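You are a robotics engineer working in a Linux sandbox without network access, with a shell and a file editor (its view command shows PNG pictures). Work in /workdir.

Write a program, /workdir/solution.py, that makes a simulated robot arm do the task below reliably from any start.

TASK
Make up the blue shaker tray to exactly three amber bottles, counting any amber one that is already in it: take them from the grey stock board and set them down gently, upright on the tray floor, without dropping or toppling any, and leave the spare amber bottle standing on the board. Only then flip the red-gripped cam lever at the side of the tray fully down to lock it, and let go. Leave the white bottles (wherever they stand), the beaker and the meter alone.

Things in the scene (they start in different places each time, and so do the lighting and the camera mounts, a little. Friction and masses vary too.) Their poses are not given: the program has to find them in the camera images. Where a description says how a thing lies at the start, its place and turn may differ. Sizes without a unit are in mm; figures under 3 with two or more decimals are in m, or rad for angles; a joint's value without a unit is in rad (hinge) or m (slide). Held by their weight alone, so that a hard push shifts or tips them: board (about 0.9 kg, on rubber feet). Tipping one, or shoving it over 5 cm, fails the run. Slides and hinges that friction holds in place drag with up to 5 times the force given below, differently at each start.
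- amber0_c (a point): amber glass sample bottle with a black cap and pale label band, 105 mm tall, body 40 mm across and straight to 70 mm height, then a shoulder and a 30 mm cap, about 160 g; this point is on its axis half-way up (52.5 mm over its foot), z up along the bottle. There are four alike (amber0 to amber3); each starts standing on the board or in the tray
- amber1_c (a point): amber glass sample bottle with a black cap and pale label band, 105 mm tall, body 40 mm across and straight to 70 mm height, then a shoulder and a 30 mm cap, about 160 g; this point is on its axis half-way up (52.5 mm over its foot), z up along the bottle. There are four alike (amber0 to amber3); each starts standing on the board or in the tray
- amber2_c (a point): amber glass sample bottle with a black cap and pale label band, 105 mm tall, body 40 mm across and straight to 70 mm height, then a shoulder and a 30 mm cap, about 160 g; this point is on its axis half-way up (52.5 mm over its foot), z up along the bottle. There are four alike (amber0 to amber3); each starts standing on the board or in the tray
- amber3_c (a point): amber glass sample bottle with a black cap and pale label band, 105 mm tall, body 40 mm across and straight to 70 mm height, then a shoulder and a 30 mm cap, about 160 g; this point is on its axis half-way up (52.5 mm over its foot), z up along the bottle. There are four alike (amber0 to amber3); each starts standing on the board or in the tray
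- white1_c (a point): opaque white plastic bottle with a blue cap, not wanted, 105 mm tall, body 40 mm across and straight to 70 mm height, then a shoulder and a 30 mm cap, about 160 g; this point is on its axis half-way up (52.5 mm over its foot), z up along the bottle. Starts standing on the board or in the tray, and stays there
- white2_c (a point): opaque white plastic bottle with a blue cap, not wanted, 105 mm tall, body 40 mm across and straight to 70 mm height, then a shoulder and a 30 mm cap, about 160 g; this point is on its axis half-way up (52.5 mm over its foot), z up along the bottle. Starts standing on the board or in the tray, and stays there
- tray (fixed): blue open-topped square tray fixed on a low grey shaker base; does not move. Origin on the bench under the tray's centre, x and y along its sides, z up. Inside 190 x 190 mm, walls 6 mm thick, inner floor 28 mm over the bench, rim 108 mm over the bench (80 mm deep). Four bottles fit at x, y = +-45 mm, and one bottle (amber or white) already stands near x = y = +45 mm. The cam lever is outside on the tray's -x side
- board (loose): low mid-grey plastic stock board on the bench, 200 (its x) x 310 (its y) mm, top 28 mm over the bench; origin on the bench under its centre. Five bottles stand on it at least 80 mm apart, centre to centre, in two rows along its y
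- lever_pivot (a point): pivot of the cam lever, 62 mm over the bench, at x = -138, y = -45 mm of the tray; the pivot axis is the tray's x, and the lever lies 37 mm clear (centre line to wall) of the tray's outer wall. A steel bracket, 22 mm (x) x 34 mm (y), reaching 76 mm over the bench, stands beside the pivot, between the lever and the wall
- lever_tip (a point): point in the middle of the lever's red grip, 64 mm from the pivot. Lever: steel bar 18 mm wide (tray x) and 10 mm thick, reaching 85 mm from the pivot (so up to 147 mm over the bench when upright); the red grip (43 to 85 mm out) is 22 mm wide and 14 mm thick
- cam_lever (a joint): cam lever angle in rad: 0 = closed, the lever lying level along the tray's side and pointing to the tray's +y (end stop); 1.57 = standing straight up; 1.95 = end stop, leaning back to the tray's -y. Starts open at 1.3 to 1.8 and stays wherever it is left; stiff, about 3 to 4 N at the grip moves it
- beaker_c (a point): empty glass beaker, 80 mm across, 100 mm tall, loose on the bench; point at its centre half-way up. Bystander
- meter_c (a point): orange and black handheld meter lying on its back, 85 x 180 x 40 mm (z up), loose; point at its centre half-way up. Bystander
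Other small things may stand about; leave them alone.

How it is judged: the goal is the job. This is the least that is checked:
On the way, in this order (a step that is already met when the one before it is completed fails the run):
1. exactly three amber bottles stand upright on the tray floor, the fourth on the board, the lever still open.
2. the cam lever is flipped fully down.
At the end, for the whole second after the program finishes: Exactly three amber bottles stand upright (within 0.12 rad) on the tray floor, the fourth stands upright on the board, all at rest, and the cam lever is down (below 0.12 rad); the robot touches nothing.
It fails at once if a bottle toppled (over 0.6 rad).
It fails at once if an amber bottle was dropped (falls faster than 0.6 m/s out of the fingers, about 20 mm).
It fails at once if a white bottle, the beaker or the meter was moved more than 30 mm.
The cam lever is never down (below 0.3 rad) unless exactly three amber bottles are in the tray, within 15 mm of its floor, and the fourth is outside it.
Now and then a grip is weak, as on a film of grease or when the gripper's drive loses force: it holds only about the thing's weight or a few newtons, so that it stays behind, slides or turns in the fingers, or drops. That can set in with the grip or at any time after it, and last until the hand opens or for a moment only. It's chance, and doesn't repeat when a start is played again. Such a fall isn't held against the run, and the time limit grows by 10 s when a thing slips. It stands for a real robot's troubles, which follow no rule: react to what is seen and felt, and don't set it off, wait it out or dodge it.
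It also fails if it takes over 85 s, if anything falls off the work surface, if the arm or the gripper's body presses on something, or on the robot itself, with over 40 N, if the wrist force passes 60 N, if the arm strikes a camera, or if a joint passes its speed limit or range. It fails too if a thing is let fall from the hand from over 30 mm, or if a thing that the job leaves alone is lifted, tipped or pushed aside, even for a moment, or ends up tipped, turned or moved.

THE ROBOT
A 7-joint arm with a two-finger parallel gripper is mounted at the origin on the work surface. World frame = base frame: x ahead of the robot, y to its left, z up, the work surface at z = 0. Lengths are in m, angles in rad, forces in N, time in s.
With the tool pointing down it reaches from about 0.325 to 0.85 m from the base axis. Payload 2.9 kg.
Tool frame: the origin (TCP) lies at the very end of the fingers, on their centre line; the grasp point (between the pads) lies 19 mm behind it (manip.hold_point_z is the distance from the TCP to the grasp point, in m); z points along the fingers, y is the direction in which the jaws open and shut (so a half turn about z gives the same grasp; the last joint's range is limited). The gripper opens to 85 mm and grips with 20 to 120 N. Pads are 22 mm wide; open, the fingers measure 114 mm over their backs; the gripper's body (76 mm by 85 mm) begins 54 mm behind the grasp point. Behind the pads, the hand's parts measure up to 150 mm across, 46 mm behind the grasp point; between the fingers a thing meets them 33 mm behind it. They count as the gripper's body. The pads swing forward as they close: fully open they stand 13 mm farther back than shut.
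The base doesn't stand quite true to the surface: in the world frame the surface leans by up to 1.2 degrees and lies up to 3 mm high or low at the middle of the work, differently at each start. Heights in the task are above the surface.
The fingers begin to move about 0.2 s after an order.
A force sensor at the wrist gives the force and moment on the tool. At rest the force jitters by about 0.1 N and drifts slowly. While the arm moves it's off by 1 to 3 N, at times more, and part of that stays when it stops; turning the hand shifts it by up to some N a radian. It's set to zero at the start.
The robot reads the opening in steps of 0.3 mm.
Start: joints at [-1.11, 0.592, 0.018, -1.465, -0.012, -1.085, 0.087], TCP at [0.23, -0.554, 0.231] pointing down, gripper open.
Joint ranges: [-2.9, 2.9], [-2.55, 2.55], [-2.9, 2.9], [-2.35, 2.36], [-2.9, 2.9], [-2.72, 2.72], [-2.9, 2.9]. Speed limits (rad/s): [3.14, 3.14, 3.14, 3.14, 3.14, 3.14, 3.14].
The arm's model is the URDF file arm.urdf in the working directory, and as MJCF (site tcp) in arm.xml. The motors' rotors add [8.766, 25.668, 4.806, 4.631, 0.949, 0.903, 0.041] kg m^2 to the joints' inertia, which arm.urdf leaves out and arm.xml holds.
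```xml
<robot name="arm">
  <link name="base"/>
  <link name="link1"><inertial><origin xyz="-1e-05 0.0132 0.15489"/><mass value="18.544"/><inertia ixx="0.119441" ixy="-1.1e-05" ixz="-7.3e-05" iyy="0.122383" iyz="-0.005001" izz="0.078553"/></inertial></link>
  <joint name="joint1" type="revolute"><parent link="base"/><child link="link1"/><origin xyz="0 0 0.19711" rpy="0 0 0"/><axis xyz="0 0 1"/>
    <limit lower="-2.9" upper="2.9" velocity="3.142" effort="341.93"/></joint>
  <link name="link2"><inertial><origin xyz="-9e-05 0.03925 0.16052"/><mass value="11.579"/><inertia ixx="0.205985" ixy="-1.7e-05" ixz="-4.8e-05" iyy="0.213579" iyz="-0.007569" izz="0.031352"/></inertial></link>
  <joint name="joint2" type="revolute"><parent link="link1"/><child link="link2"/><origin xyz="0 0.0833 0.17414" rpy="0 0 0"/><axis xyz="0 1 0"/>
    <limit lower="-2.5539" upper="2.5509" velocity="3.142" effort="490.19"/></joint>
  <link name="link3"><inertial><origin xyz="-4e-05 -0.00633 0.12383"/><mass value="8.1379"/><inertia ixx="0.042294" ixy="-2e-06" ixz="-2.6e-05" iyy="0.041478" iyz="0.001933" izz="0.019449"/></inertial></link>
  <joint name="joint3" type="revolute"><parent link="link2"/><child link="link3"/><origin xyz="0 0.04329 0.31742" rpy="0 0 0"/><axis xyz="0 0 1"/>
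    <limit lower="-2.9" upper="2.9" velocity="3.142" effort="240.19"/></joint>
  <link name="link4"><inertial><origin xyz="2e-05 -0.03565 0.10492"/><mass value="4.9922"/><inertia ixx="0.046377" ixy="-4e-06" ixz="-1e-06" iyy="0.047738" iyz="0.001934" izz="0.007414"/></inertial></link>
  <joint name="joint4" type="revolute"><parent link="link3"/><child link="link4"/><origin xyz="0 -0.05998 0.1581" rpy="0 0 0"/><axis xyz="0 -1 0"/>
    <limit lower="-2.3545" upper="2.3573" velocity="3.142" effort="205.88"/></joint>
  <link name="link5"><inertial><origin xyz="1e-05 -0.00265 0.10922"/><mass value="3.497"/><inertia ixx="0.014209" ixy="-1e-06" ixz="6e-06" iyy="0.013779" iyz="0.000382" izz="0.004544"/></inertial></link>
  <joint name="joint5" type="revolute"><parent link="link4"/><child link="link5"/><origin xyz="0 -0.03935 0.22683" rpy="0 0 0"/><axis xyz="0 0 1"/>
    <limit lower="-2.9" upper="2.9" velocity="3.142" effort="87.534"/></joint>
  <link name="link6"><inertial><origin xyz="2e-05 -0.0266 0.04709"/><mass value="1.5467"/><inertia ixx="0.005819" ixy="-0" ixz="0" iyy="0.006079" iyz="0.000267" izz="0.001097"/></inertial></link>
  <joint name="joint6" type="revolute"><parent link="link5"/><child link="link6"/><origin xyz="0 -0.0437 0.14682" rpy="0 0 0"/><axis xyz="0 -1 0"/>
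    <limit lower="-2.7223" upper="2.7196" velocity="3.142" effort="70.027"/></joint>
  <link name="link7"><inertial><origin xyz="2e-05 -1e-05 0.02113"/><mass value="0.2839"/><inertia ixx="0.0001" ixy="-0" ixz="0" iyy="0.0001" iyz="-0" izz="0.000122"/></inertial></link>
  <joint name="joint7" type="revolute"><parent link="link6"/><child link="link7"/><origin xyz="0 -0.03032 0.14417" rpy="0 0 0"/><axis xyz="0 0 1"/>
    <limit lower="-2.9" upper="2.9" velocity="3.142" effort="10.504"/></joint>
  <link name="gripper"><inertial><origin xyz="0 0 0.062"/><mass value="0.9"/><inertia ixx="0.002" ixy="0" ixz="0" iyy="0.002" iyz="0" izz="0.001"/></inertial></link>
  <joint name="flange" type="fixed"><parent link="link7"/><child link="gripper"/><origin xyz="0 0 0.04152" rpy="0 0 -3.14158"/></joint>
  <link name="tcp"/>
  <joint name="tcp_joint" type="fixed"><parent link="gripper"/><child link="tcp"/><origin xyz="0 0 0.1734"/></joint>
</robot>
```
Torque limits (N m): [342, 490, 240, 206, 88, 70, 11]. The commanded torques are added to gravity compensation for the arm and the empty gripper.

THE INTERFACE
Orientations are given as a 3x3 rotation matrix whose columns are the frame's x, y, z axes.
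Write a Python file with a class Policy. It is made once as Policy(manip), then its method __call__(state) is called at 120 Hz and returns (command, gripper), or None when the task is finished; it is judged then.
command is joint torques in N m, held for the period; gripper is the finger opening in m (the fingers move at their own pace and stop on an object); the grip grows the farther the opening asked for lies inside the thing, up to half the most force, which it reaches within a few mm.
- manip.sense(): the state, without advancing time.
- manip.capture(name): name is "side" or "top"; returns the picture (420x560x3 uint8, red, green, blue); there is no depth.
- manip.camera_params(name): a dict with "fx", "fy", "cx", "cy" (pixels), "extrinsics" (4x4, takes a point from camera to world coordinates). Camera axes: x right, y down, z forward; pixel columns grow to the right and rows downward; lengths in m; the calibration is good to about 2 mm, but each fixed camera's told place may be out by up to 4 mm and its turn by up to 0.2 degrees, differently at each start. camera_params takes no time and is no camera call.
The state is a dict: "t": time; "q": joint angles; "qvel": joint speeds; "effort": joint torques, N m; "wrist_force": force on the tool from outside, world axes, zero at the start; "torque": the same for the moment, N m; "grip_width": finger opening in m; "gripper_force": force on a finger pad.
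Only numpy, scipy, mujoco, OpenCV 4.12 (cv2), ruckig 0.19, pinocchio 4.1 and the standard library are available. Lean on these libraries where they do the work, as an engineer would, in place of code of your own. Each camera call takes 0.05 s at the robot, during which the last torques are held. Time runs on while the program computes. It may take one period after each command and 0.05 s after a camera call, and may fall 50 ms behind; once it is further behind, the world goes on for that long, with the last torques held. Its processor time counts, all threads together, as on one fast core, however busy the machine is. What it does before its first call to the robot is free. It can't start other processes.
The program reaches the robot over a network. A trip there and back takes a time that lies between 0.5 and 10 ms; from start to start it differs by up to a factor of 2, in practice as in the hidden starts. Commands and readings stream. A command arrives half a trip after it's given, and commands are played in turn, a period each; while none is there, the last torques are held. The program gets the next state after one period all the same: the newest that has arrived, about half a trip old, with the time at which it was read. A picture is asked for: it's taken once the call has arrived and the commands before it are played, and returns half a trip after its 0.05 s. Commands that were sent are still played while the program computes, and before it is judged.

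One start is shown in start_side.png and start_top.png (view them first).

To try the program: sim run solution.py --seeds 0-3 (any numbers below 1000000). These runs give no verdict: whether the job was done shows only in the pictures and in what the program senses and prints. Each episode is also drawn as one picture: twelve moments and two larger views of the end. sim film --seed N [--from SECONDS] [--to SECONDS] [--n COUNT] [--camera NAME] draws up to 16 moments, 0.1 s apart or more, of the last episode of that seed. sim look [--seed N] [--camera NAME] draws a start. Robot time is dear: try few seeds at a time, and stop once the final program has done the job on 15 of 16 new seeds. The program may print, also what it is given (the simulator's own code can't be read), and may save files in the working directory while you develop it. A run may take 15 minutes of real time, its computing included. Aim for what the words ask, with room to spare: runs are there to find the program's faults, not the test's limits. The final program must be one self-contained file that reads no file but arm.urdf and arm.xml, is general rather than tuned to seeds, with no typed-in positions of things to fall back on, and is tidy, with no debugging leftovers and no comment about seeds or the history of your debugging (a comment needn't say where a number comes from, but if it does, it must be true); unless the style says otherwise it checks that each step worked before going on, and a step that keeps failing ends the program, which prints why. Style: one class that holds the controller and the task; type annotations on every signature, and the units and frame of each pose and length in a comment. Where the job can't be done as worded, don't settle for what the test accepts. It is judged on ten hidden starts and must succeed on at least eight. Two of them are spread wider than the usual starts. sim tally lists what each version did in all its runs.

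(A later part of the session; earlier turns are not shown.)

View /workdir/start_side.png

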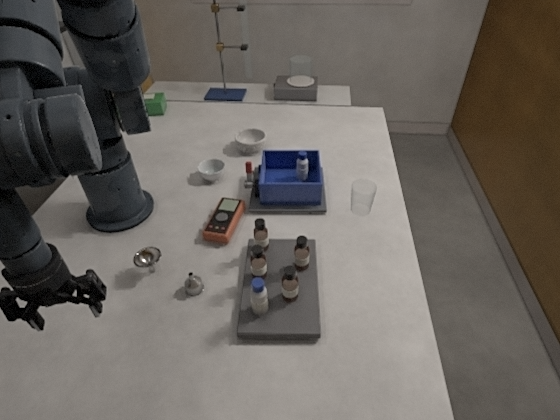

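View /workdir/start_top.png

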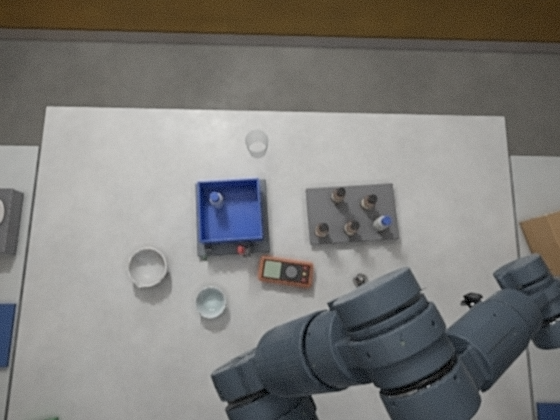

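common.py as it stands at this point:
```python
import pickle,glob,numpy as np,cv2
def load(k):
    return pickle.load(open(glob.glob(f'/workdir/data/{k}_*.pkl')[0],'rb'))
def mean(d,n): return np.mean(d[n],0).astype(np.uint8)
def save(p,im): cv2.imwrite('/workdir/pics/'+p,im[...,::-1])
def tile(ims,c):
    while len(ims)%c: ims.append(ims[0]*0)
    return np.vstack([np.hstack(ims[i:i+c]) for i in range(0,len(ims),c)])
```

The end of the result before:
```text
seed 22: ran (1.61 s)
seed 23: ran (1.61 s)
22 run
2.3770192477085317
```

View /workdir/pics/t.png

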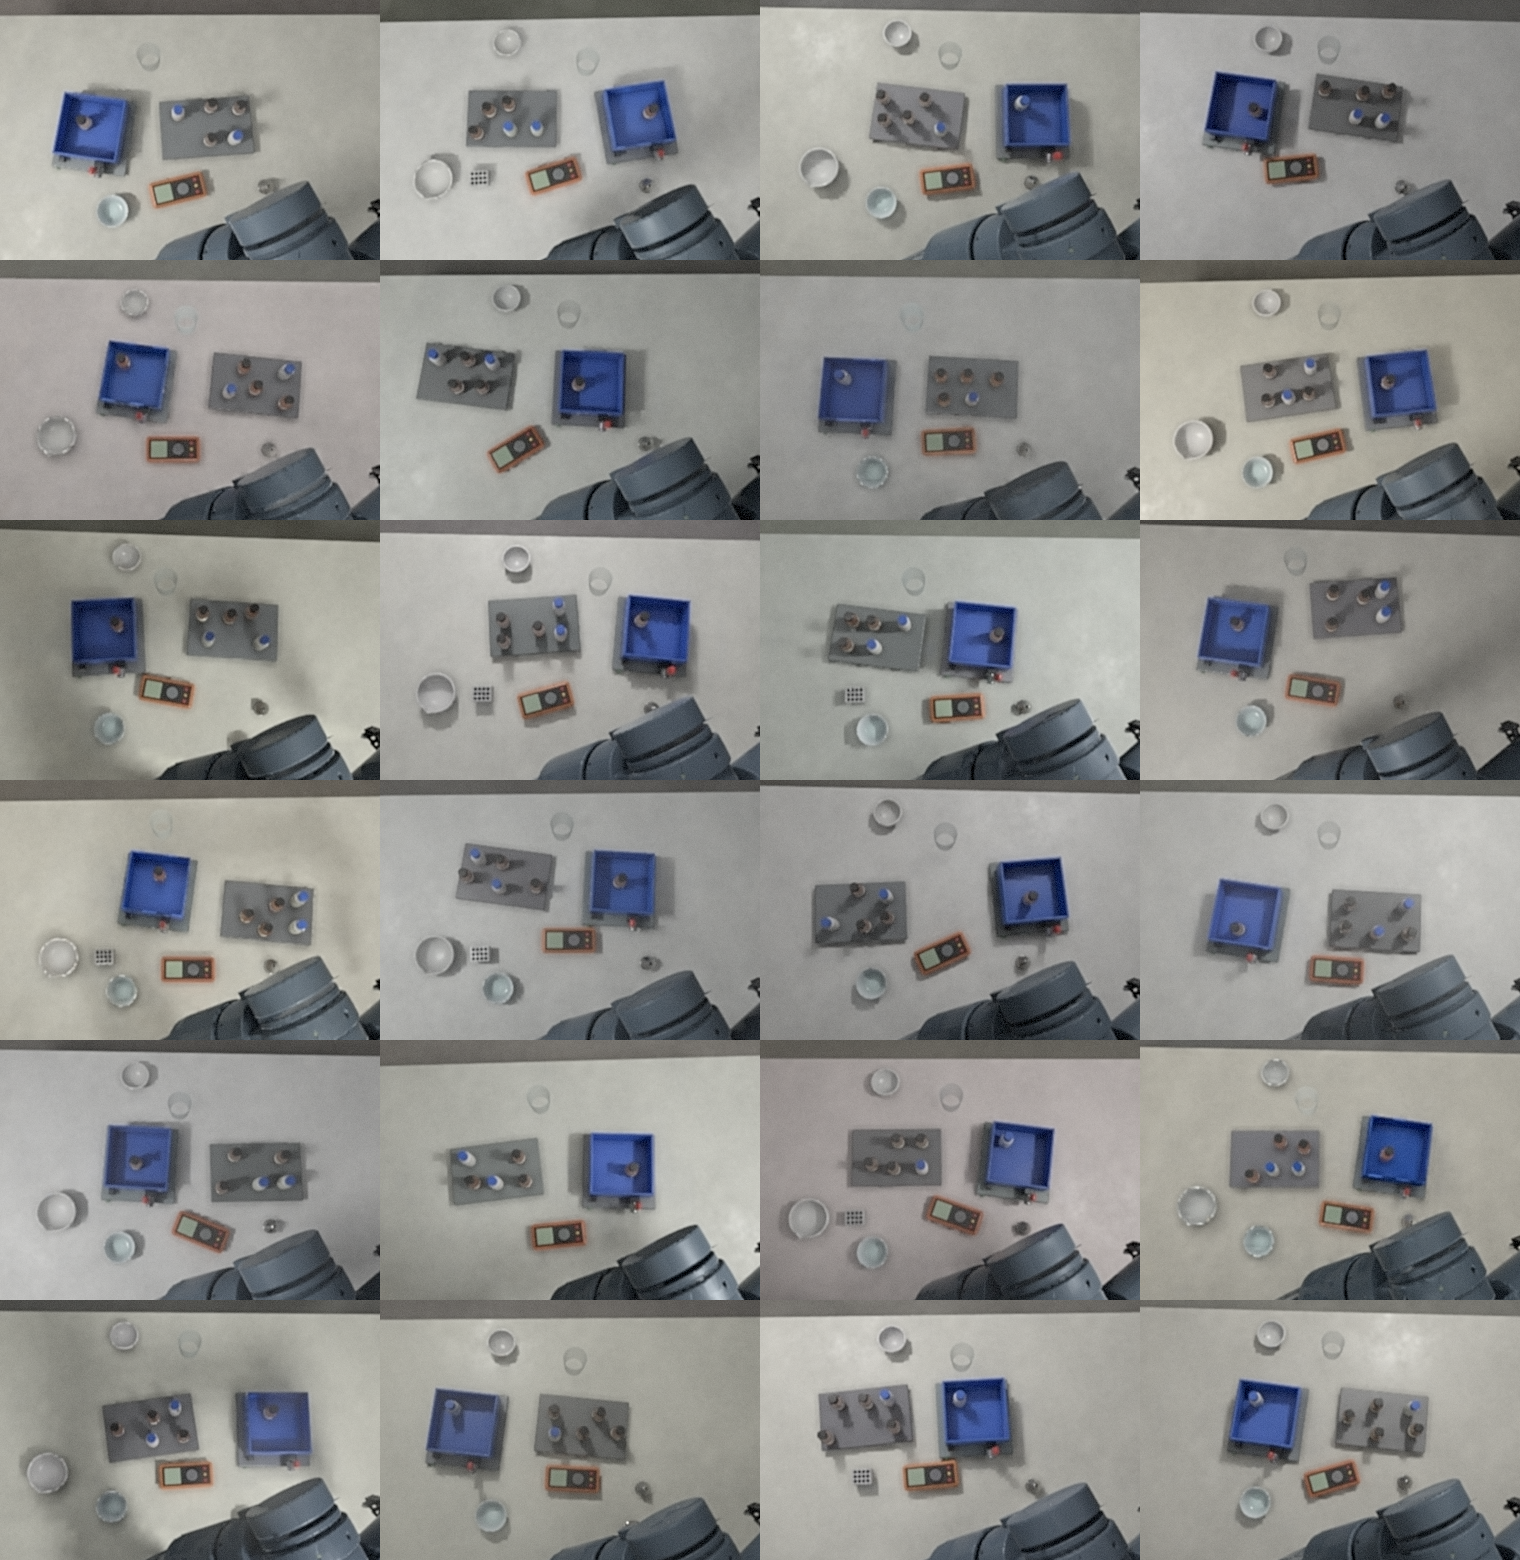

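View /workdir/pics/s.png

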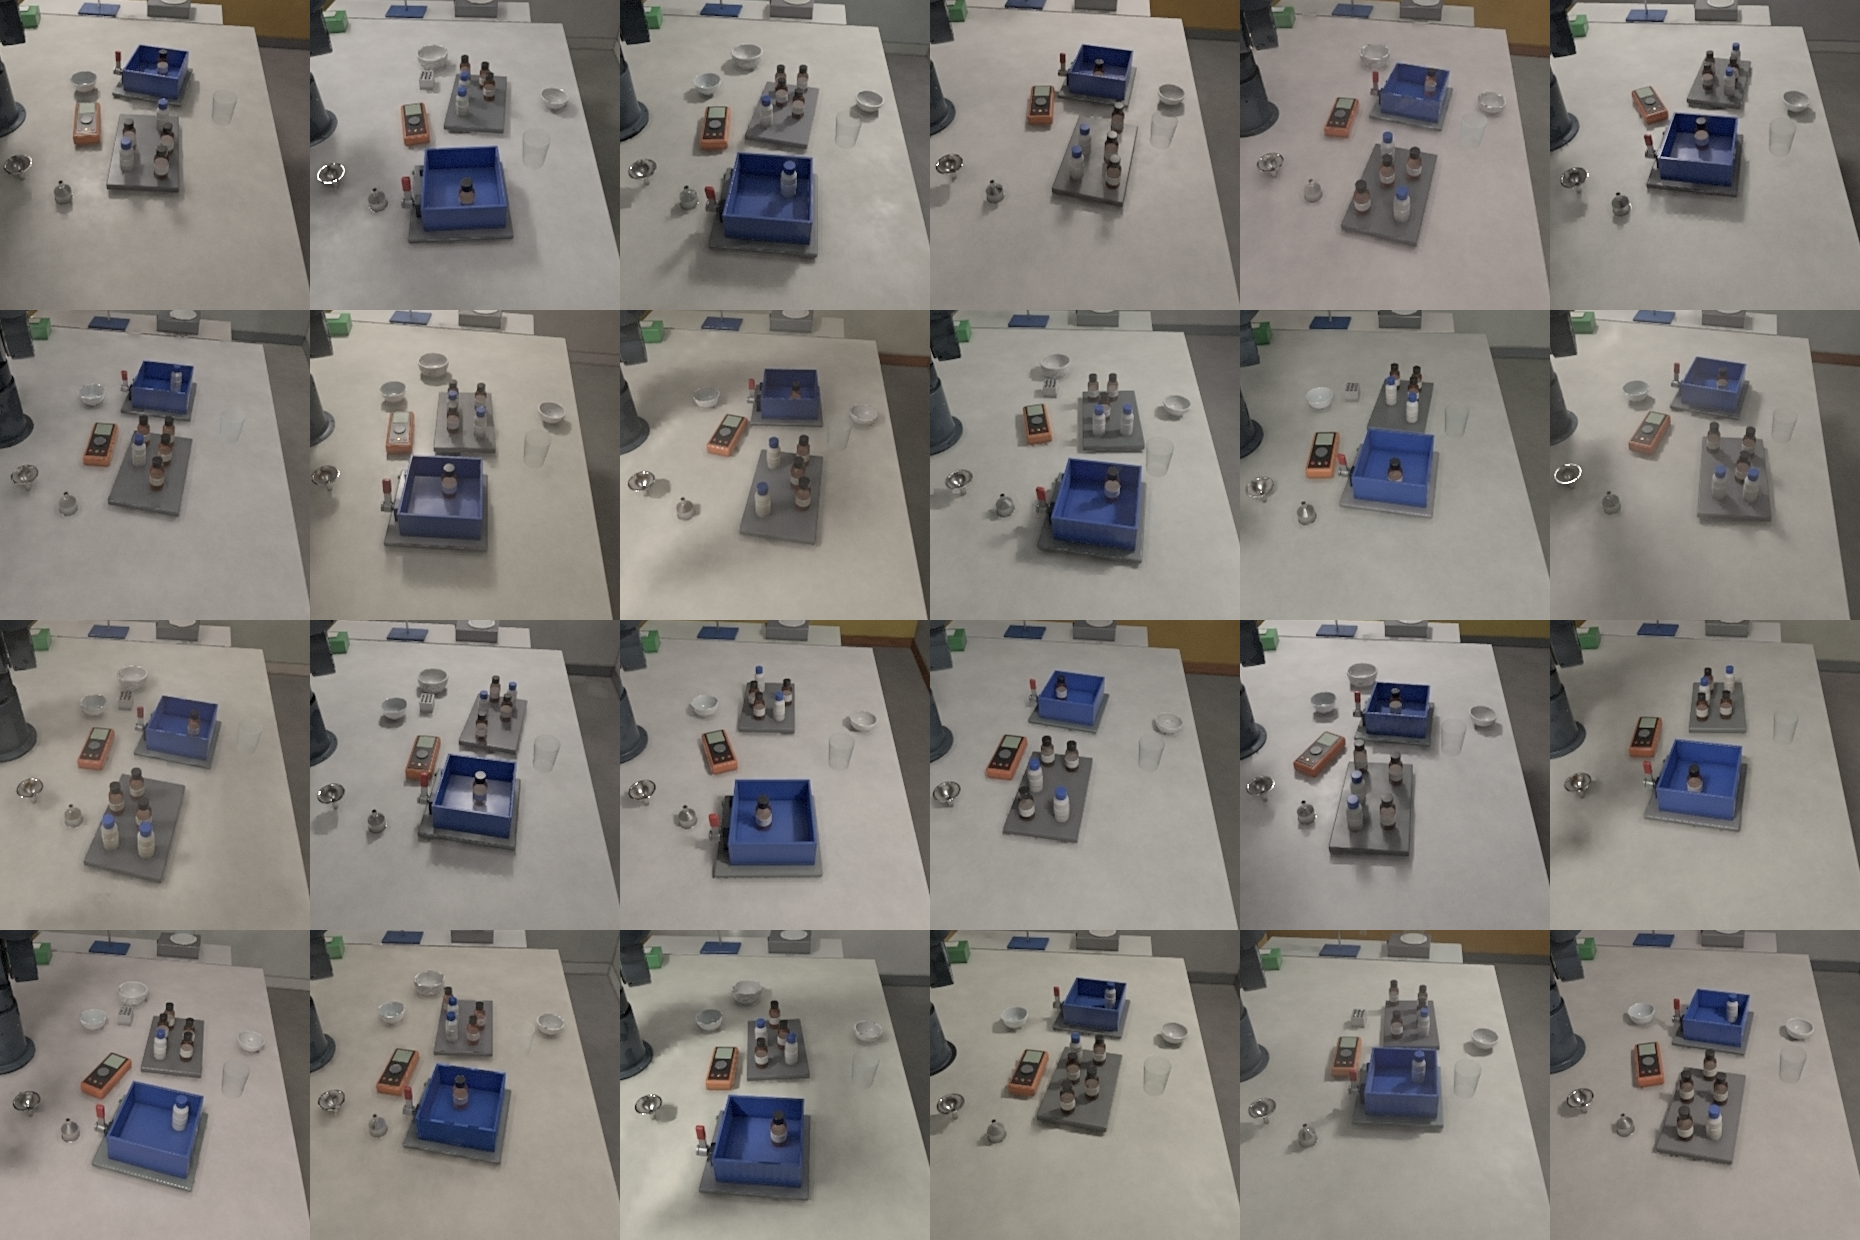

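```bash
cd /workdir; python -c "
from common import *
D=[load(k) for k in range(24)]
z=lambda im:cv2.resize(im,None,fx=4,fy=4,interpolation=cv2.INTER_CUBIC)
save('t.png',tile([z(mean(D[k],'top')[150:290,140:410]) for k in (0,6,11,15,20,5)],2))
save('s.png',tile([z(mean(D[k],'side')[120:350,200:360]) for k in (0,7,11,13,20,22)],3))
"
```

View /workdir/pics/t.png

View /workdir/pics/s.png

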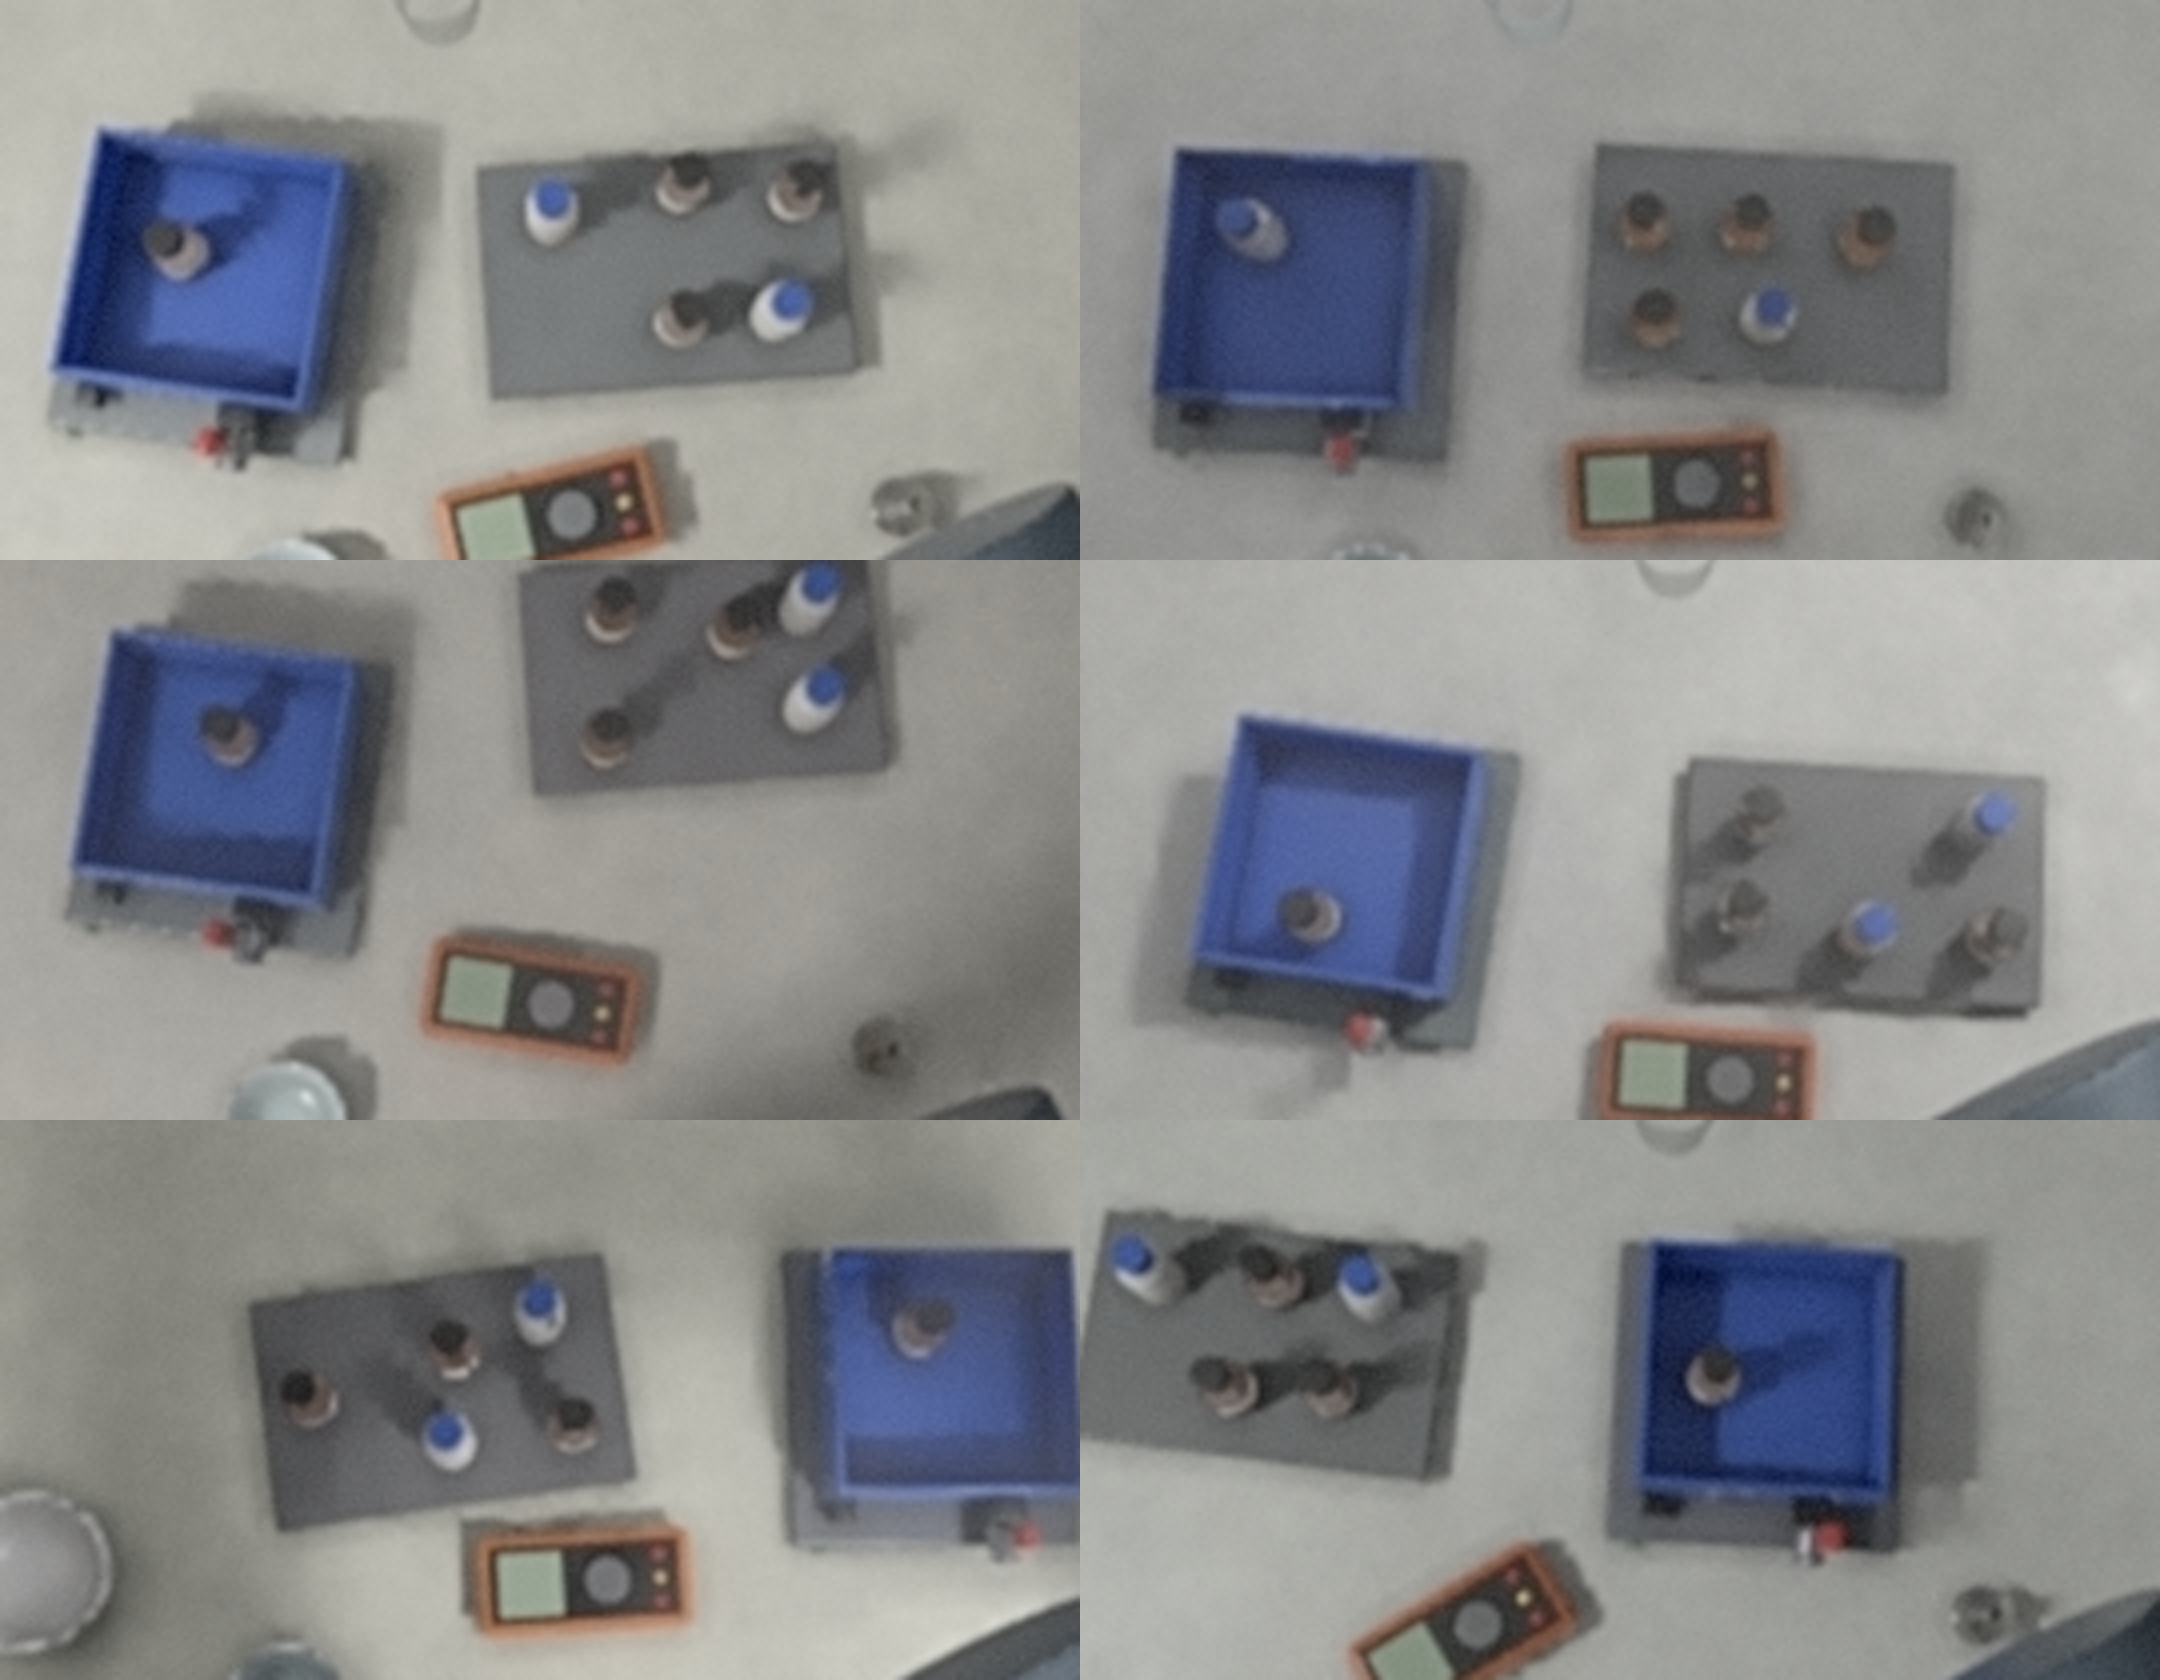

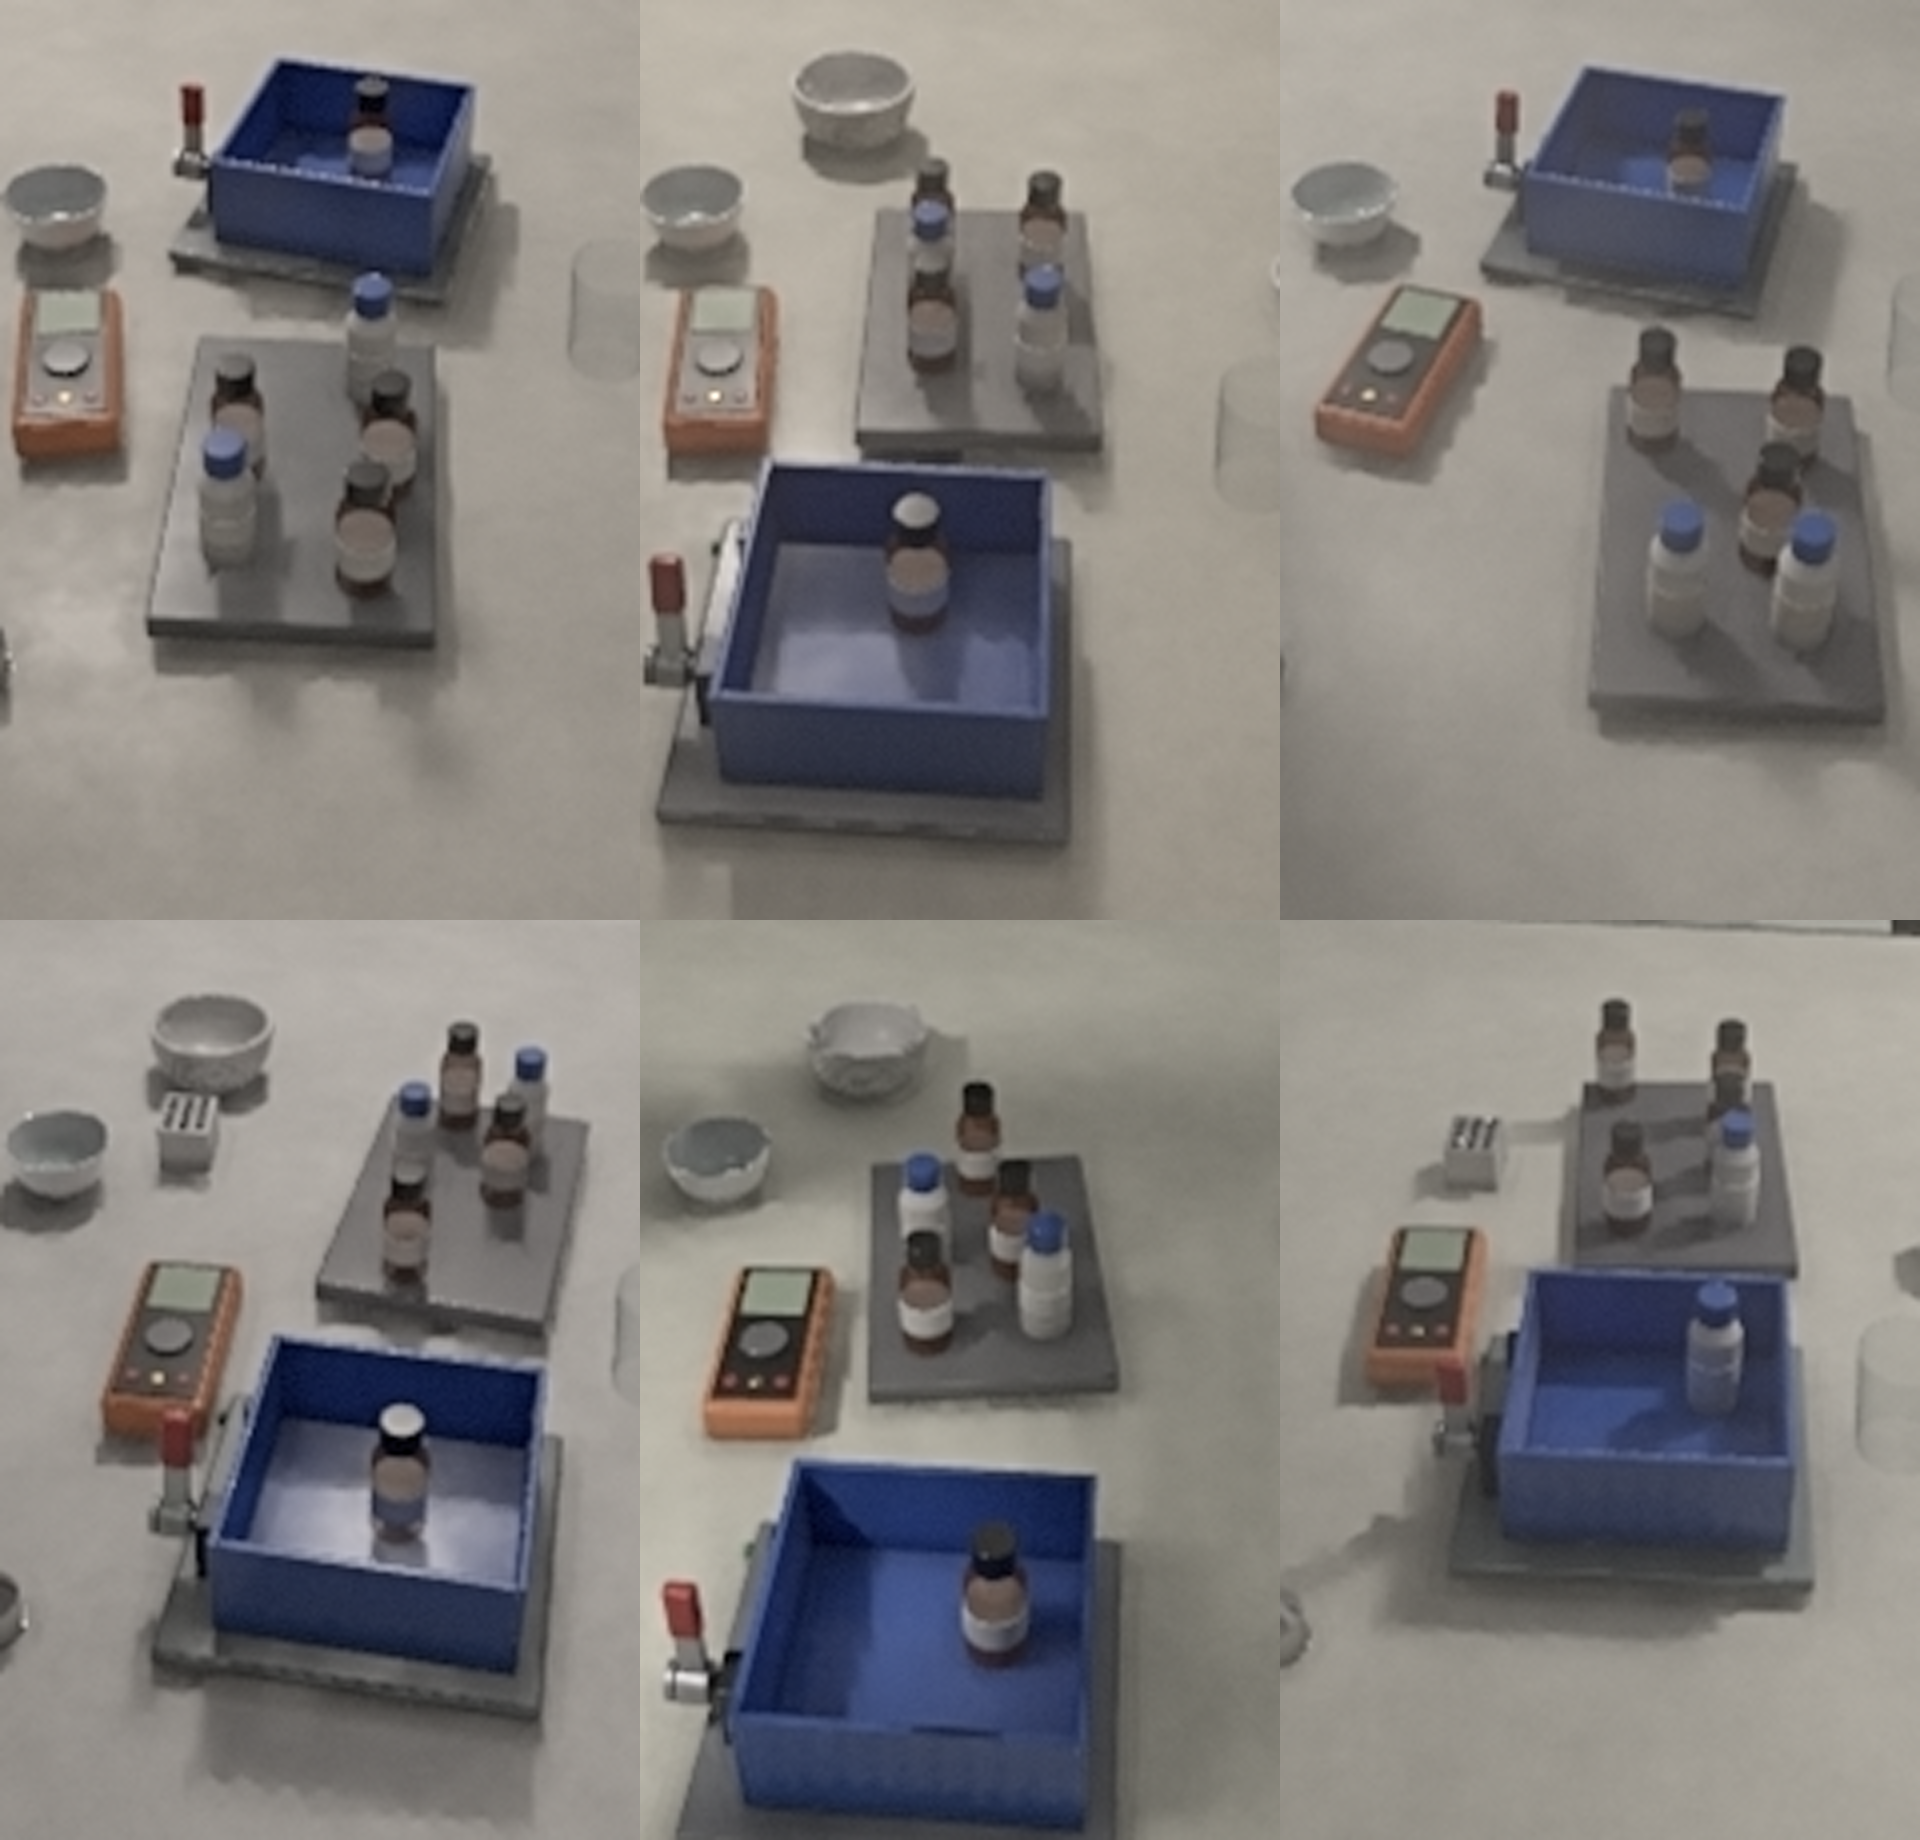

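```bash
cd /workdir; cat > a1.py <<'E'
from common import *
import mujoco
D=[load(k) for k in range(24)]
m=mujoco.MjModel.from_xml_path('arm.xml');d=mujoco.MjData(m)
np.set_printoptions(precision=3,suppress=True,linewidth=150)
for k in range(24):
    s=D[k]['state'];d.qpos[:]=s['q'];A=[]
    for g in np.eye(3):
        m.opt.gravity[:]=g;mujoco.mj_forward(m,d);A.append(d.qfrc_bias.copy())
    A=np.array(A).T
    g=np.linalg.lstsq(A,s['effort'],rcond=None)[0]
    print(k,g,np.degrees(g[:2]/9.81),s['effort']-A@g, s['effort']-A@[0,0,-9.81], D[k]['top_p']['extrinsics'][:3,3])
print(A)
ims=[]
for k in (15,6,20,22):
  row=[]
  for n,sl in (('top',np.s_[140:290,130:430]),('side',np.s_[130:330,190:370])):
    y=cv2.cvtColor(mean(D[k],n),cv2.COLOR_RGB2YCrCb).astype(float)[sl]
    r=np.hstack([y[...,0],(y[...,1]-128)*8+128,(y[...,2]-128)*4+128]).clip(0,255).astype(np.uint8)
    row.append(cv2.resize(r,None,fx=400/r.shape[0]*(.75 if n=='top' else 1),fy=400/r.shape[0]*(.75 if n=='top' else 1)))
  o=np.zeros((700,1800),np.uint8);o[:300]=row[0];o[300:,:1080]=row[1];ims.append(o)
cv2.imwrite('pics/t.png',np.vstack(ims[:3]))
E
python a1.py
```

View /workdir/pics/t.png

```text
0 [ 0.007  0.103 -9.569] [0.041 0.602] [ 0.046  0.025 -0.13   0.048 -0.042  0.004  0.009] [-0.647  2.72  -0.009 -0.379 -0.024  0.035  0.009] [ 0.321 -0.023  1.395]
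1 [-0.157 -0.012 -9.57 ] [-0.916 -0.07 ] [ 0.048  0.027 -0.138  0.051 -0.034  0.006  0.009] [ 1.123  2.497  0.528 -0.424  0.047  0.028  0.009] [0.328 0.004 1.418]
2 [ 0.202  0.053 -9.563] [1.182 0.307] [ 0.051  0.028 -0.146  0.054 -0.039  0.01   0.011] [-1.568  1.82  -0.608 -0.605 -0.052 -0.005  0.011] [ 0.3   -0.004  1.412]
3 [ 0.046  0.129 -9.568] [0.27  0.753] [ 0.048  0.027 -0.137  0.051 -0.039  0.005 -0.002] [-1.059  2.772 -0.146 -0.368 -0.035  0.038 -0.002] [0.31  0.001 1.417]
4 [-0.107 -0.038 -9.568] [-0.627 -0.221] [ 0.052  0.029 -0.147  0.053 -0.045  0.017 -0.004] [ 0.975  2.187  0.376 -0.5    0.031  0.024 -0.004] [ 0.322 -0.005  1.425]
5 [ 0.011  0.157 -9.567] [0.062 0.916] [ 0.043  0.024 -0.12   0.044 -0.046  0.004  0.014] [-1.013  3.075 -0.027 -0.311 -0.041  0.051  0.014] [ 0.314 -0.009  1.405]
6 [-0.132  0.029 -9.568] [-0.769  0.168] [ 0.049  0.027 -0.138  0.05  -0.052  0.009  0.002] [ 0.707  2.694  0.438 -0.387  0.014  0.04   0.002] [ 0.362 -0.016  1.412]
7 [-0.126 -0.071 -9.568] [-0.735 -0.415] [ 0.048  0.027 -0.134  0.05  -0.048 -0.004 -0.005] [ 1.297  2.027  0.457 -0.538  0.04  -0.004 -0.005] [0.332 0.012 1.421]
8 [-0.06  -0.023 -9.565] [-0.348 -0.136] [ 0.052  0.029 -0.146  0.054 -0.039  0.006  0.001] [ 0.578  2.151  0.226 -0.519  0.023  0.01   0.001] [0.346 0.015 1.41 ]
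9 [ 0.101  0.152 -9.569] [0.59  0.886] [ 0.053  0.03  -0.149  0.056 -0.044 -0.007  0.01 ] [-1.547  2.735 -0.336 -0.367 -0.058  0.024  0.01 ] [ 0.289 -0.028  1.397]
10 [ 0.134 -0.094 -9.563] [ 0.782 -0.551] [ 0.052  0.029 -0.145  0.054 -0.062 -0.012  0.01 ] [-0.205  1.088 -0.345 -0.771 -0.026 -0.061  0.01 ] [0.306 0.023 1.406]
11 [-0.122  0.065 -9.565] [-0.712  0.382] [ 0.047  0.026 -0.134  0.049 -0.036  0.009 -0.005] [ 0.412  2.921  0.401 -0.347  0.02   0.05  -0.005] [ 0.36  -0.016  1.429]
12 [ 0.08  -0.065 -9.565] [ 0.469 -0.378] [ 0.062  0.035 -0.174  0.066 -0.054 -0.009  0.005] [-0.041  1.439 -0.221 -0.671 -0.013 -0.04   0.005] [0.301 0.005 1.42 ]
13 [-0.103  0.046 -9.569] [-0.601  0.268] [ 0.048  0.027 -0.134  0.05  -0.046 -0.007  0.015] [ 0.415  2.7    0.345 -0.379  0.01   0.025  0.015] [ 0.355 -0.008  1.422]
14 [ 0.092 -0.072 -9.567] [ 0.539 -0.419] [ 0.054  0.03  -0.152  0.057 -0.04   0.005  0.013] [-0.082  1.339 -0.235 -0.696 -0.    -0.03   0.013] [0.322 0.012 1.409]
15 [ 0.046  0.143 -9.568] [0.267 0.833] [ 0.046  0.026 -0.131  0.049 -0.034 -0.003  0.   ] [-1.144  2.859 -0.143 -0.349 -0.034  0.035  0.   ] [ 0.305 -0.014  1.415]
16 [ 0.054  0.145 -9.567] [0.318 0.846] [ 0.047  0.026 -0.133  0.049 -0.036  0.004 -0.012] [-1.212  2.854 -0.172 -0.354 -0.038  0.04  -0.012] [ 0.337 -0.008  1.405]
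17 [-0.027 -0.082 -9.564] [-0.156 -0.482] [ 0.054  0.03  -0.151  0.056 -0.047  0.001  0.008] [ 0.743  1.67   0.14  -0.63   0.022 -0.019  0.008] [ 0.321 -0.008  1.419]
18 [ 0.119  0.093 -9.567] [0.698 0.545] [ 0.053  0.029 -0.149  0.054 -0.041  0.022 -0.009] [-1.296  2.313 -0.372 -0.473 -0.045  0.033 -0.009] [ 0.321 -0.02   1.411]
19 [ 0.169  0.031 -9.566] [0.985 0.181] [ 0.053  0.03  -0.151  0.056 -0.037  0.003 -0.001] [-1.215  1.766 -0.504 -0.603 -0.038 -0.013 -0.001] [ 0.3   -0.018  1.417]
20 [ 0.122 -0.124 -9.56 ] [ 0.71  -0.723] [ 0.063  0.035 -0.18   0.067 -0.039  0.005  0.002] [ 0.069  0.973 -0.33  -0.801  0.007 -0.05   0.002] [0.319 0.038 1.417]
21 [-0.166 -0.092 -9.565] [-0.972 -0.537] [ 0.053  0.03  -0.15   0.056 -0.042 -0.006  0.006] [ 1.692  2.052  0.576 -0.54   0.06  -0.007  0.006] [0.361 0.032 1.407]
22 [-0.074 -0.057 -9.566] [-0.435 -0.335] [ 0.048  0.027 -0.135  0.051 -0.039 -0.005 -0.003] [ 0.883  1.97   0.294 -0.56   0.034 -0.009 -0.003] [ 0.321 -0.     1.391]
23 [ 0.074 -0.101 -9.564] [ 0.43  -0.588] [ 0.055  0.031 -0.156  0.058 -0.046  0.003 -0.019] [ 0.221  1.238 -0.168 -0.731  0.004 -0.038 -0.019] [0.317 0.023 1.428]
[[-6.369 -6.301  0.   ]
 [-3.21   6.473  8.505]
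 [-3.092 -0.339  0.735]
 [-0.733  1.478 -2.379]
 [-0.223 -0.228  0.18 ]
 [-0.159  0.304  0.006]
 [-0.    -0.    -0.   ]]
```

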